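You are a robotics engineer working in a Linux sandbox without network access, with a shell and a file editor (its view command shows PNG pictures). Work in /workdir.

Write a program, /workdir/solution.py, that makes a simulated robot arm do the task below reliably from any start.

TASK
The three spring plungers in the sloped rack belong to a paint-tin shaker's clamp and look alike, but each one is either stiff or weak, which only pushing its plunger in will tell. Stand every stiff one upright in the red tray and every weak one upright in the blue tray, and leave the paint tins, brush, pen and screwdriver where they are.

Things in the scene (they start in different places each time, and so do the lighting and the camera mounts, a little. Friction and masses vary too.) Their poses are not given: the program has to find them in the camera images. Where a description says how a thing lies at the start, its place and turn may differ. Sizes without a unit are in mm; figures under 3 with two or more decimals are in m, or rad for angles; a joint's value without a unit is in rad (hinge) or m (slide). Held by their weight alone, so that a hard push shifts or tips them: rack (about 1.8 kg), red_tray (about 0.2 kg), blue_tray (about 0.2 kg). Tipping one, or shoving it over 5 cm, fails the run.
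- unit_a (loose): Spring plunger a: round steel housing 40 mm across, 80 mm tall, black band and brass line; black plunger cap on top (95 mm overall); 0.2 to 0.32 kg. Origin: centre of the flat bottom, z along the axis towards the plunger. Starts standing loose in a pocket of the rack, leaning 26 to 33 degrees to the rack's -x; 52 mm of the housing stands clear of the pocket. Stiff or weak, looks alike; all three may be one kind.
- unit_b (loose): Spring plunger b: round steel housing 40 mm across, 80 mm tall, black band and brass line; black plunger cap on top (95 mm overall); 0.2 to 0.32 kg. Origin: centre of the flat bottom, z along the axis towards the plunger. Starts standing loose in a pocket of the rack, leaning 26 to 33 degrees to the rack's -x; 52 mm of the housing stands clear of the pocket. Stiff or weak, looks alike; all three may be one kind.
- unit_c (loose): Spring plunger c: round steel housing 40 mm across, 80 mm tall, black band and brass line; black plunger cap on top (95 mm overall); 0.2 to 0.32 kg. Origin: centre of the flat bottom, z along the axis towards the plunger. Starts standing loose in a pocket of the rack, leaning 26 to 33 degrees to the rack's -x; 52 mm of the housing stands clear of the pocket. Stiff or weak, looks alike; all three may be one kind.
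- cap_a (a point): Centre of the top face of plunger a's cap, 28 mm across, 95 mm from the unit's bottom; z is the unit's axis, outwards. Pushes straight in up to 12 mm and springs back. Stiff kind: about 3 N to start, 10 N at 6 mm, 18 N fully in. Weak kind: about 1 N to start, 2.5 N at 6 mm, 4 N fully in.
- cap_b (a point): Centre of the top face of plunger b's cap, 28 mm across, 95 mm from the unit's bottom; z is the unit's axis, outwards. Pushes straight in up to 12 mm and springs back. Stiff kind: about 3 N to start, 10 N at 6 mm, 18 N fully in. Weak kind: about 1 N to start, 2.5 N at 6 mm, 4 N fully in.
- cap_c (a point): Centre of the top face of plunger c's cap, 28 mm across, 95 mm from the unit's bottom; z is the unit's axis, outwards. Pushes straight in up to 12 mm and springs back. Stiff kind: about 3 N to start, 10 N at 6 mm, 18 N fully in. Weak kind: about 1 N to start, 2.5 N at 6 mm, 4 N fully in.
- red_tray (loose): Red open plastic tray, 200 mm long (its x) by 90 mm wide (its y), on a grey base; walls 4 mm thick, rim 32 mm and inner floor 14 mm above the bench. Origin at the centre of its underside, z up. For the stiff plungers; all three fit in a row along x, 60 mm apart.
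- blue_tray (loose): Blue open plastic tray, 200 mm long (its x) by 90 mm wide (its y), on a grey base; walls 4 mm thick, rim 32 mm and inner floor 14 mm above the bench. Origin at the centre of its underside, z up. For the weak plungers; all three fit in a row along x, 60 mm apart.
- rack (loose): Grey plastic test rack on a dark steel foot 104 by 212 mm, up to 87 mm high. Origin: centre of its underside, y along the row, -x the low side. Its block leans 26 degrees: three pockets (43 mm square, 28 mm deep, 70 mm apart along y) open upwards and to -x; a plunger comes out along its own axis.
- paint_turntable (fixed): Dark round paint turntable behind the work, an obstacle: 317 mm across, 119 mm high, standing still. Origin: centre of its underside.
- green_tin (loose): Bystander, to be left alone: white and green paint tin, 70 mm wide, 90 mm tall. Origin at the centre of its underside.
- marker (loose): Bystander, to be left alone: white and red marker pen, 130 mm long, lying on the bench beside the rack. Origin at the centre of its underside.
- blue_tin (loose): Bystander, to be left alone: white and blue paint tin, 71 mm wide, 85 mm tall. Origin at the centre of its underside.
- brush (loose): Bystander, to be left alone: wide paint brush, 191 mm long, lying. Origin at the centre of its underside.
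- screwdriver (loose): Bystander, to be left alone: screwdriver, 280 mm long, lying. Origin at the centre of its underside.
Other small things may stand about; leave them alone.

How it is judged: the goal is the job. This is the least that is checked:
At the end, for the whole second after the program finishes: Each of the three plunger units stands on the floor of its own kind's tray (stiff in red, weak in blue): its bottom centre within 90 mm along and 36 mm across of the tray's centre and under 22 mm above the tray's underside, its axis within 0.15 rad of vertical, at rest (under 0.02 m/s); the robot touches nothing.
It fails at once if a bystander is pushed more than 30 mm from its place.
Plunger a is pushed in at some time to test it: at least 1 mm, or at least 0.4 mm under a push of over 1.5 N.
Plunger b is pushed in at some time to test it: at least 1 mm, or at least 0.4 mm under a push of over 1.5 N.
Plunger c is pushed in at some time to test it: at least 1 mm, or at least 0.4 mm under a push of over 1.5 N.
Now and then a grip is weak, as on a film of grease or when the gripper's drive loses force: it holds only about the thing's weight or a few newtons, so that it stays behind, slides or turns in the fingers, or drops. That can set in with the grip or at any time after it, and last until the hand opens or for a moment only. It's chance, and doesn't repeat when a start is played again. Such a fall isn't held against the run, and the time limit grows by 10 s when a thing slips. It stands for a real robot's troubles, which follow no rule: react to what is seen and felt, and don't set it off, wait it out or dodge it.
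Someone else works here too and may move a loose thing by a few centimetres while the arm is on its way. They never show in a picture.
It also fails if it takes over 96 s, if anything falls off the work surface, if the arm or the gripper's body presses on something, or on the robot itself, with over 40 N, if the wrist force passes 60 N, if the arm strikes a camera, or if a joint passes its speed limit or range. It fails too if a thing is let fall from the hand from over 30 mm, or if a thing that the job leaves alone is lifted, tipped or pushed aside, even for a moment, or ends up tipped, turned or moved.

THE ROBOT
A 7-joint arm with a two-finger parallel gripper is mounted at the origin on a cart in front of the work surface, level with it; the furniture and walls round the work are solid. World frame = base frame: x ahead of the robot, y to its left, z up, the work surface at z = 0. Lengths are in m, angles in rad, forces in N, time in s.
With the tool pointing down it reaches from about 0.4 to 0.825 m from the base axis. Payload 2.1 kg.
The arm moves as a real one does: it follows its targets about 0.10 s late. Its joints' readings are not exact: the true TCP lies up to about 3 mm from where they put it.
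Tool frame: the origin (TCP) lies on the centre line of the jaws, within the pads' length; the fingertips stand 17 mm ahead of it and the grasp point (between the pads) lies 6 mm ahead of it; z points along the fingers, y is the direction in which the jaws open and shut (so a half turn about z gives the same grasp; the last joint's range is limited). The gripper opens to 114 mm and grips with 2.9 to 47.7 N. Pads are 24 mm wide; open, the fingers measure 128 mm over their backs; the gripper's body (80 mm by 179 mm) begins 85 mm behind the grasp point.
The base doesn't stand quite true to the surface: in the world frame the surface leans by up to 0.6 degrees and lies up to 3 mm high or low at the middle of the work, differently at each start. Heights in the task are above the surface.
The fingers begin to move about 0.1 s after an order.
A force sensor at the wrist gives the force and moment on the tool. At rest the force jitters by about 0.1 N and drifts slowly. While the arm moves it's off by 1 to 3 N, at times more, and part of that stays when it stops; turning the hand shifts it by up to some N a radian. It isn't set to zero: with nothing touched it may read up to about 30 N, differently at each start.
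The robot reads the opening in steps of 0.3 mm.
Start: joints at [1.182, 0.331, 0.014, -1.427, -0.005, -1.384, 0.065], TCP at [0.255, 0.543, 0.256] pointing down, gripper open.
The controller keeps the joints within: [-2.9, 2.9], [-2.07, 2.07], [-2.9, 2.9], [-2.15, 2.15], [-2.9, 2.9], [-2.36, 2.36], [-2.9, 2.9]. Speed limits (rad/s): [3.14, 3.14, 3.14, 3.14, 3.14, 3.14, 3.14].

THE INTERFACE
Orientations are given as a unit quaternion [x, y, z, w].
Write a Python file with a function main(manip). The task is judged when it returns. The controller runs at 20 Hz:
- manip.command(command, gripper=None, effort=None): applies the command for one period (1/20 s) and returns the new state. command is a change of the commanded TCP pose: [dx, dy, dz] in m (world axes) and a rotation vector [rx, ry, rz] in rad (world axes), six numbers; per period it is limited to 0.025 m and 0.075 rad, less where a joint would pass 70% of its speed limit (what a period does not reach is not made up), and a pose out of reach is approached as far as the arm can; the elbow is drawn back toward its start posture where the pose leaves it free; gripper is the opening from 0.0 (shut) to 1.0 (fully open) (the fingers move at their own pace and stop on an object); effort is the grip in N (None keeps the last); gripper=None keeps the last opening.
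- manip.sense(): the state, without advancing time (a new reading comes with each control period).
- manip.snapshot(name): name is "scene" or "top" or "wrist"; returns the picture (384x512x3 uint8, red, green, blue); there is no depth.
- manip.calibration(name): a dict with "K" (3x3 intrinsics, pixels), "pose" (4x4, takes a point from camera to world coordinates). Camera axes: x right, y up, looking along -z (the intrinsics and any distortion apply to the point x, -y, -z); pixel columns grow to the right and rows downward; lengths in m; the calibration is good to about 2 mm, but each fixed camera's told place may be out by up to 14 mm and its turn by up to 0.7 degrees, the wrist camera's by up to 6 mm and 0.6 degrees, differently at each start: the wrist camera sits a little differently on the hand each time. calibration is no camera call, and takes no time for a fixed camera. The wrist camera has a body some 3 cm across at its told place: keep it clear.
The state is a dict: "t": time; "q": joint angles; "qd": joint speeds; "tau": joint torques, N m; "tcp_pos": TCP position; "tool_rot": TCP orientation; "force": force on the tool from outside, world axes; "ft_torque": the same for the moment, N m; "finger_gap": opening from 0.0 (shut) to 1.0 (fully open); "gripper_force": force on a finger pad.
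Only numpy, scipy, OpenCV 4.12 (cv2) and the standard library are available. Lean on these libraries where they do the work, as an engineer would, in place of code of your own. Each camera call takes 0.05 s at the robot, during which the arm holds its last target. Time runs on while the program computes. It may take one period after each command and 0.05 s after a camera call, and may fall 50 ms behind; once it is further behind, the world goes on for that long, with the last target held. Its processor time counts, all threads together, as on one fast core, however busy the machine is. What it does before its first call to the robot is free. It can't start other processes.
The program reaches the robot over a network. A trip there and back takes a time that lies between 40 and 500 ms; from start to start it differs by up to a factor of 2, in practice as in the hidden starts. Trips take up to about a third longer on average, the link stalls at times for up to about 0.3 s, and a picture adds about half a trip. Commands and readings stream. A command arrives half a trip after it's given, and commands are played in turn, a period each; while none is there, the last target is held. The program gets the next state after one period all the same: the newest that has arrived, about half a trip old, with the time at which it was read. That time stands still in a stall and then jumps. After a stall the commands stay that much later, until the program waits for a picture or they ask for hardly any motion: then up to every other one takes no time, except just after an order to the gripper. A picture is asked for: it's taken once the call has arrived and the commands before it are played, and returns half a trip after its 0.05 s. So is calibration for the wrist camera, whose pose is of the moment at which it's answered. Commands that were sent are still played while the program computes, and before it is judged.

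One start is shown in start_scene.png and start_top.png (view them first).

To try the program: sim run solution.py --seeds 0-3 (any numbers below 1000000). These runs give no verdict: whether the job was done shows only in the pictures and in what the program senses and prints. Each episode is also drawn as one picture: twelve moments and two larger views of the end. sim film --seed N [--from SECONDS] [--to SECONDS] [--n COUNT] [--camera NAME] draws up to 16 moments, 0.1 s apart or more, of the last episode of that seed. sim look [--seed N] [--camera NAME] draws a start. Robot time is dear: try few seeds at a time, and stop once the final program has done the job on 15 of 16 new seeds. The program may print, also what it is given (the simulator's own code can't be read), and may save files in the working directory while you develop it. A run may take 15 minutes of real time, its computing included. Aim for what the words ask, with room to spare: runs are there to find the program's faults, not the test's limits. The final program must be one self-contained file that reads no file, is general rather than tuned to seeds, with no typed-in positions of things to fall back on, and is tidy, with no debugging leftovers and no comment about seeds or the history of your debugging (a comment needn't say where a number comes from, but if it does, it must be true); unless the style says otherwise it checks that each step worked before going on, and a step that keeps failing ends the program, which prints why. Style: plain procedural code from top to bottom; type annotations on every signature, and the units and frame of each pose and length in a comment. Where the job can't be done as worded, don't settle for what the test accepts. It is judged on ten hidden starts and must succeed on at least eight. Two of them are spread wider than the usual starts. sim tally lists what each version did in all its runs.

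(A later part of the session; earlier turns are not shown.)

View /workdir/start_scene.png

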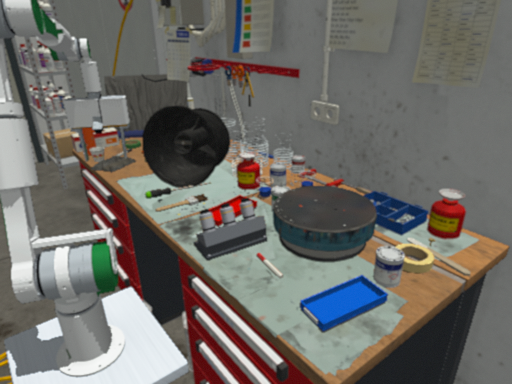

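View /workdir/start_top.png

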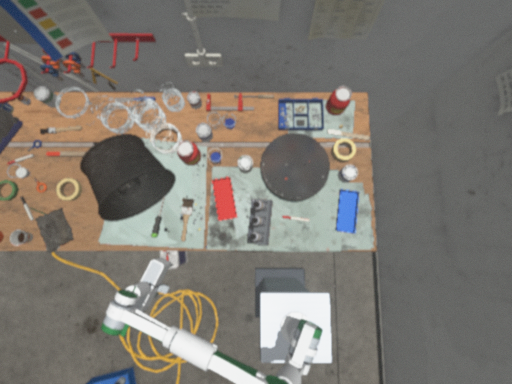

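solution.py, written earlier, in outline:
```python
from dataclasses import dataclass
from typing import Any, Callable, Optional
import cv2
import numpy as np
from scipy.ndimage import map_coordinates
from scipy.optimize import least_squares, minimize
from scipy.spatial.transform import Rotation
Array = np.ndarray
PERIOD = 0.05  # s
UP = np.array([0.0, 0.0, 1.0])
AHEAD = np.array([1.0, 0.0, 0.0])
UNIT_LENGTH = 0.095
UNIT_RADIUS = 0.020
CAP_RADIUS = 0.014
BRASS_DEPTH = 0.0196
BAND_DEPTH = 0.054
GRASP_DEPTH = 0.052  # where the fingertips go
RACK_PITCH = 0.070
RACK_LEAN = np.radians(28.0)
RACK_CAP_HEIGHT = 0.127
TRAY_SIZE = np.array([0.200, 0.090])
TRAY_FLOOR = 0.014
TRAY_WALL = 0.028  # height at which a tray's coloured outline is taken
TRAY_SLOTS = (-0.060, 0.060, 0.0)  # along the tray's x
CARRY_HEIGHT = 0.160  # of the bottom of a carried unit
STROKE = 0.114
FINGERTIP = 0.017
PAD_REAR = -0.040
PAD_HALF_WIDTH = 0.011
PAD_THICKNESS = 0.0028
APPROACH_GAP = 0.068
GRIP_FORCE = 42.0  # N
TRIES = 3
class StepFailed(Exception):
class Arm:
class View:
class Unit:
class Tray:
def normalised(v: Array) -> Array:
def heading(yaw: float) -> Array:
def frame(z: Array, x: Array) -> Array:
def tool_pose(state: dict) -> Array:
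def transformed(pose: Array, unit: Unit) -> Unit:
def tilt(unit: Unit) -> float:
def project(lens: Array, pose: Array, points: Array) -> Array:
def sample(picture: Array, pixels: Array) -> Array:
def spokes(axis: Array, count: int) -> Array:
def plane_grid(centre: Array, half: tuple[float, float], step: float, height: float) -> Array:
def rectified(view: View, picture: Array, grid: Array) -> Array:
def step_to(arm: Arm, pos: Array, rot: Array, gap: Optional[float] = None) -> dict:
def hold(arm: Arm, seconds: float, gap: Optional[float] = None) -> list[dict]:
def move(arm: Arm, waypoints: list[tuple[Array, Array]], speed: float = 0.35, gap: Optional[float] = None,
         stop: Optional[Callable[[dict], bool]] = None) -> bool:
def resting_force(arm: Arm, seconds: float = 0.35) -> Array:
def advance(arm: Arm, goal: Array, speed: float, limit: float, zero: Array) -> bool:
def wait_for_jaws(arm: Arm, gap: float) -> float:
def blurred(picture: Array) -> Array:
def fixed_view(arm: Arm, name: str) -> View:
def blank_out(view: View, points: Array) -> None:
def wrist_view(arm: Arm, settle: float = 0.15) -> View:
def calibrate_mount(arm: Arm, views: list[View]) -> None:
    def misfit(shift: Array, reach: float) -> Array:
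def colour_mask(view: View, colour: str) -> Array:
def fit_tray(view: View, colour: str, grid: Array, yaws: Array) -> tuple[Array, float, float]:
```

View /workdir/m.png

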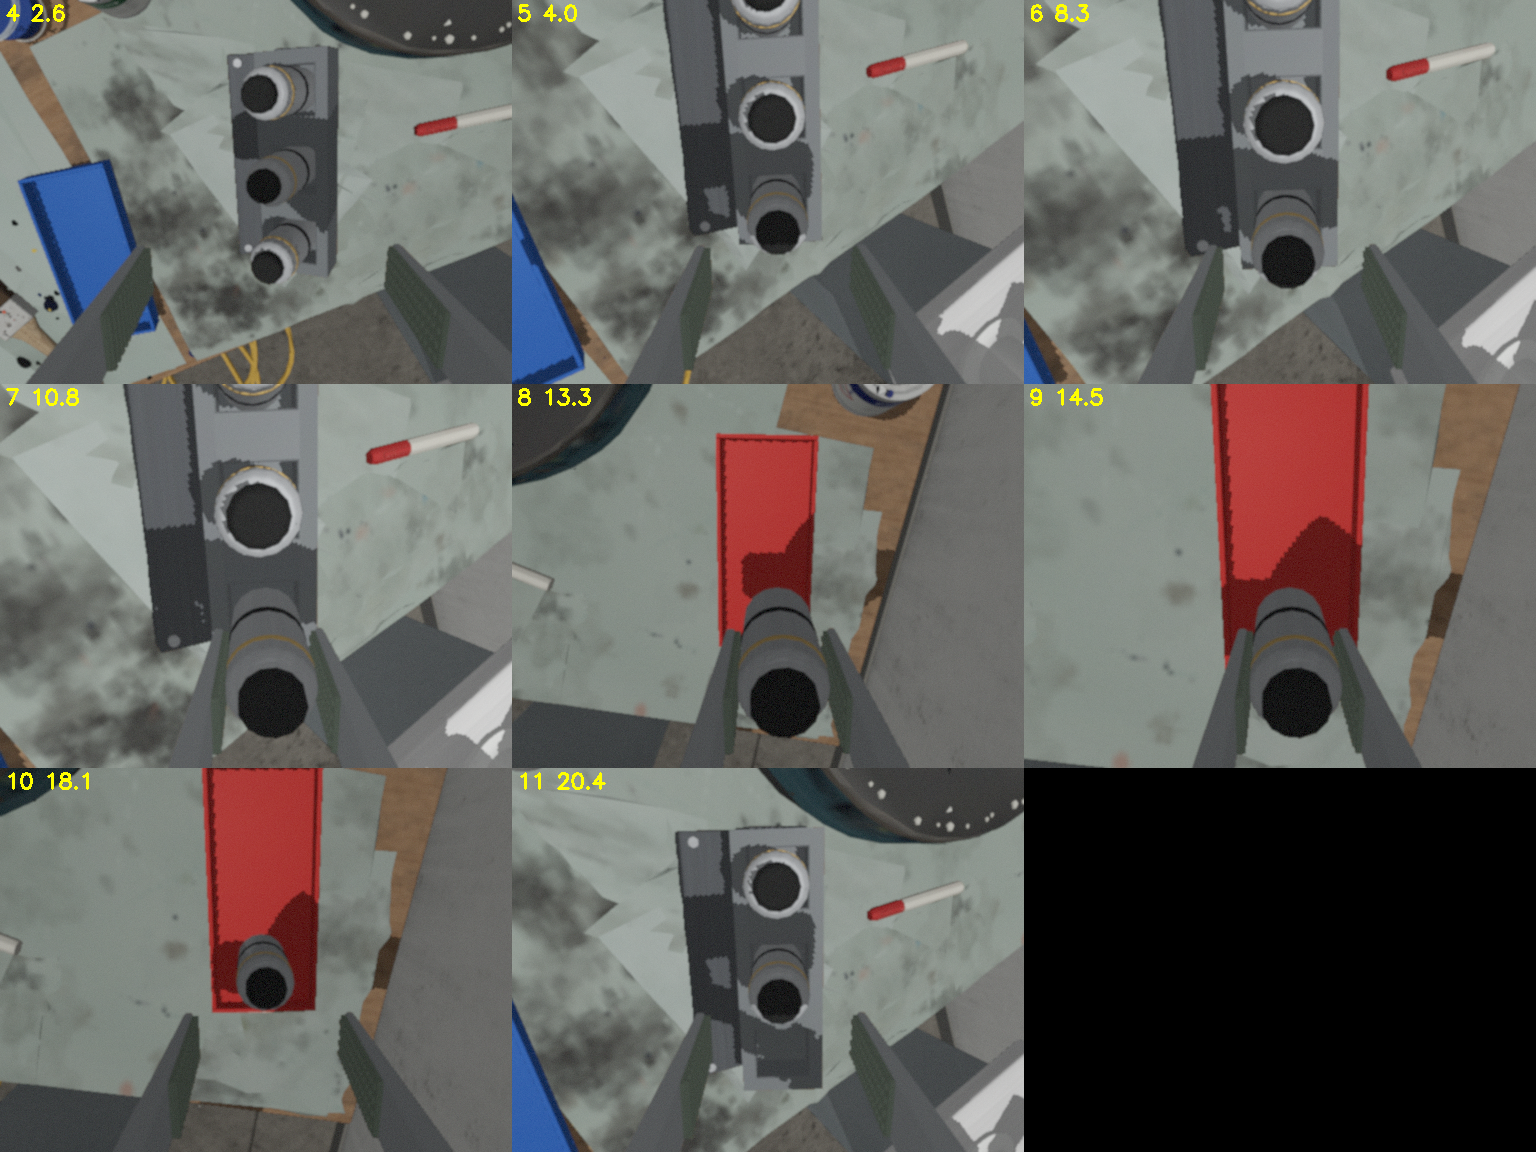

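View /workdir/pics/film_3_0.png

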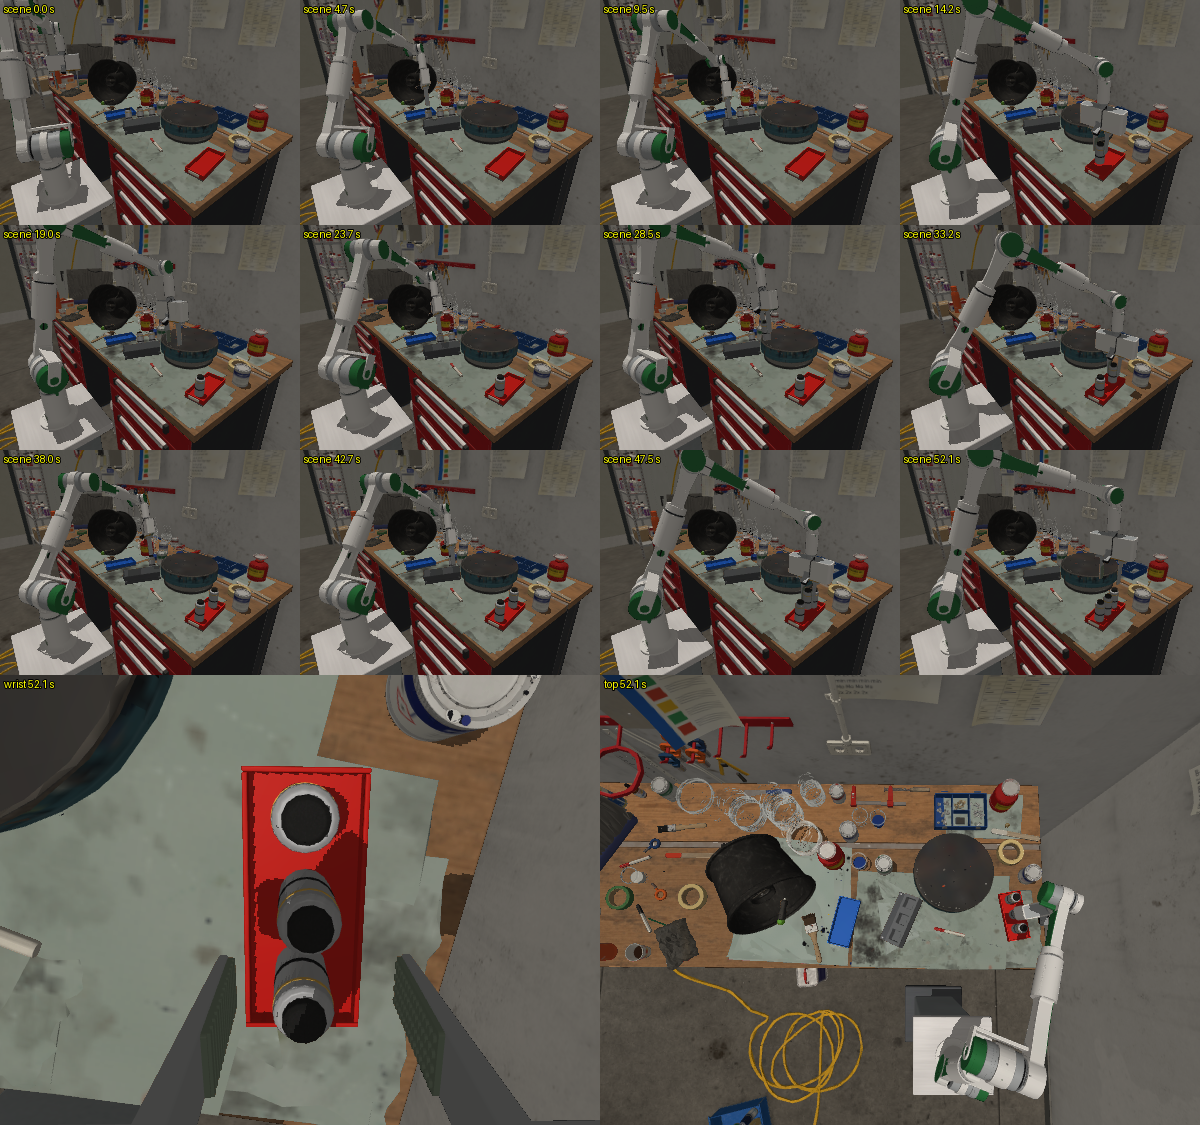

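```bash
cd /workdir; cat > ba.py <<'E'
import pickle,sys,numpy as np,cv2
from solution import *
np.set_printoptions(precision=4,suppress=True,linewidth=150)
L,P=pickle.load(open('rec/%s.pkl'%sys.argv[1],'rb'))
K=P[0][2]['K'];M0=np.linalg.inv(tool_pose(P[0][3]))@P[0][2]['pose']
V=[(p[2],p[3]) for p in P if p[0]=='pic' and p[1]=='wrist']
if sys.argv[1]=='0': V+=[(d[0],d[2]) for d in pickle.load(open('d1.pkl','rb'))[0]]
sift=cv2.SIFT_create(contrastThreshold=.015)
F=[];
for im,s in V:
    m=np.full(im.shape[:2],255,'u1');m[235:,60:470]=0
    F.append(sift.detectAndCompute(cv2.GaussianBlur(cv2.cvtColor(im,cv2.COLOR_RGB2GRAY),(0,0),.7),m))
T=[tool_pose(s) for _,s in V];ob=[]
for i in range(len(V)):
  for j in range(i):
    if np.linalg.norm(T[i][:3,3]-T[j][:3,3])<.02: continue
    for a,b in cv2.BFMatcher().knnMatch(F[i][1],F[j][1],k=2):
        if a.distance<.65*b.distance: ob.append((i,j,*F[i][0][a.queryIdx].pt,*F[j][0][a.trainIdx].pt))
ob=np.array(ob);I=ob[:,0].astype(int);J=ob[:,1].astype(int);T=np.array(T)
def back(x,I,u):
    M=M0.copy();M[:3,3]+=x[:3];M[:3,:3]=Rotation.from_rotvec(x[3:6]).as_matrix()@M[:3,:3]
    C=T[I]@M;n=(u-.25-K[:2,2])/(K[0,0]*(1+x[6]));n=n*(1+x[7]*(n**2).sum(1))[:,None]
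    d=np.einsum('nij,nj->ni',C[:,:3,:3],np.c_[n[:,0],-n[:,1],-np.ones(len(n))]);o=C[:,:3,3]
    N=np.array([x[9],x[10],1]);t=(x[8]+N[:2]@[.55,.15]-o@N)/(d@N);return o+d*t[:,None]
def f(x,k): return np.r_[(back(x,I[k],ob[k,2:4])-back(x,J[k],ob[k,4:6]))[:,:2].ravel()*1e3,x[:6]/.01,x[9:]/.01]
x=np.zeros(11);k=np.arange(len(ob))
for th in (8,3,2,2):
    e=np.linalg.norm((back(x,I,ob[:,2:4])-back(x,J,ob[:,4:6])),axis=1)*1e3;k=np.where(e<th)[0]
    r=least_squares(f,x,args=(k,),loss='soft_l1',f_scale=.5,x_scale=.01);x=r.x
print(len(ob),len(k),np.median(abs(r.fun)));print('shift rot f k1 z0 slope',x);print(np.sqrt(np.diag(np.linalg.inv(r.jac.T@r.jac)))*.5, M0[:3,3],K[0,0])
E
python3 ba.py 0; python3 - <<'E'
import pickle,cv2,numpy as np
L,P=pickle.load(open('/workdir/rec/0.pkl','rb'))
D,_=pickle.load(open('/workdir/d1.pkl','rb'))
def z(im,x,y,w,h,f): return cv2.resize((255*(im[y:y+h,x:x+w]/255.)**.55).astype('u1'),None,fx=f,fy=f,interpolation=cv2.INTER_CUBIC)
cv2.imwrite('/workdir/m.png',np.hstack([z(P[9][2],190,184,160,200,5),z(D[5][0],190,184,160,200,5)])[...,::-1])
E
```

View /workdir/m.png

```text
6644 3084 0.41292187544479664
shift rot f k1 z0 slope [ 0.0005  0.0003  0.0063 -0.0044 -0.0009  0.0098 -0.0035  0.0026  0.006   0.0002 -0.0058]
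[0.0002 0.0002 0.0002 0.0003 0.0002 0.0002 0.0006 0.0008 0.0001 0.0008 0.0004] [ 0.0856 -0.0042 -0.1636] 396.49728278632796
```

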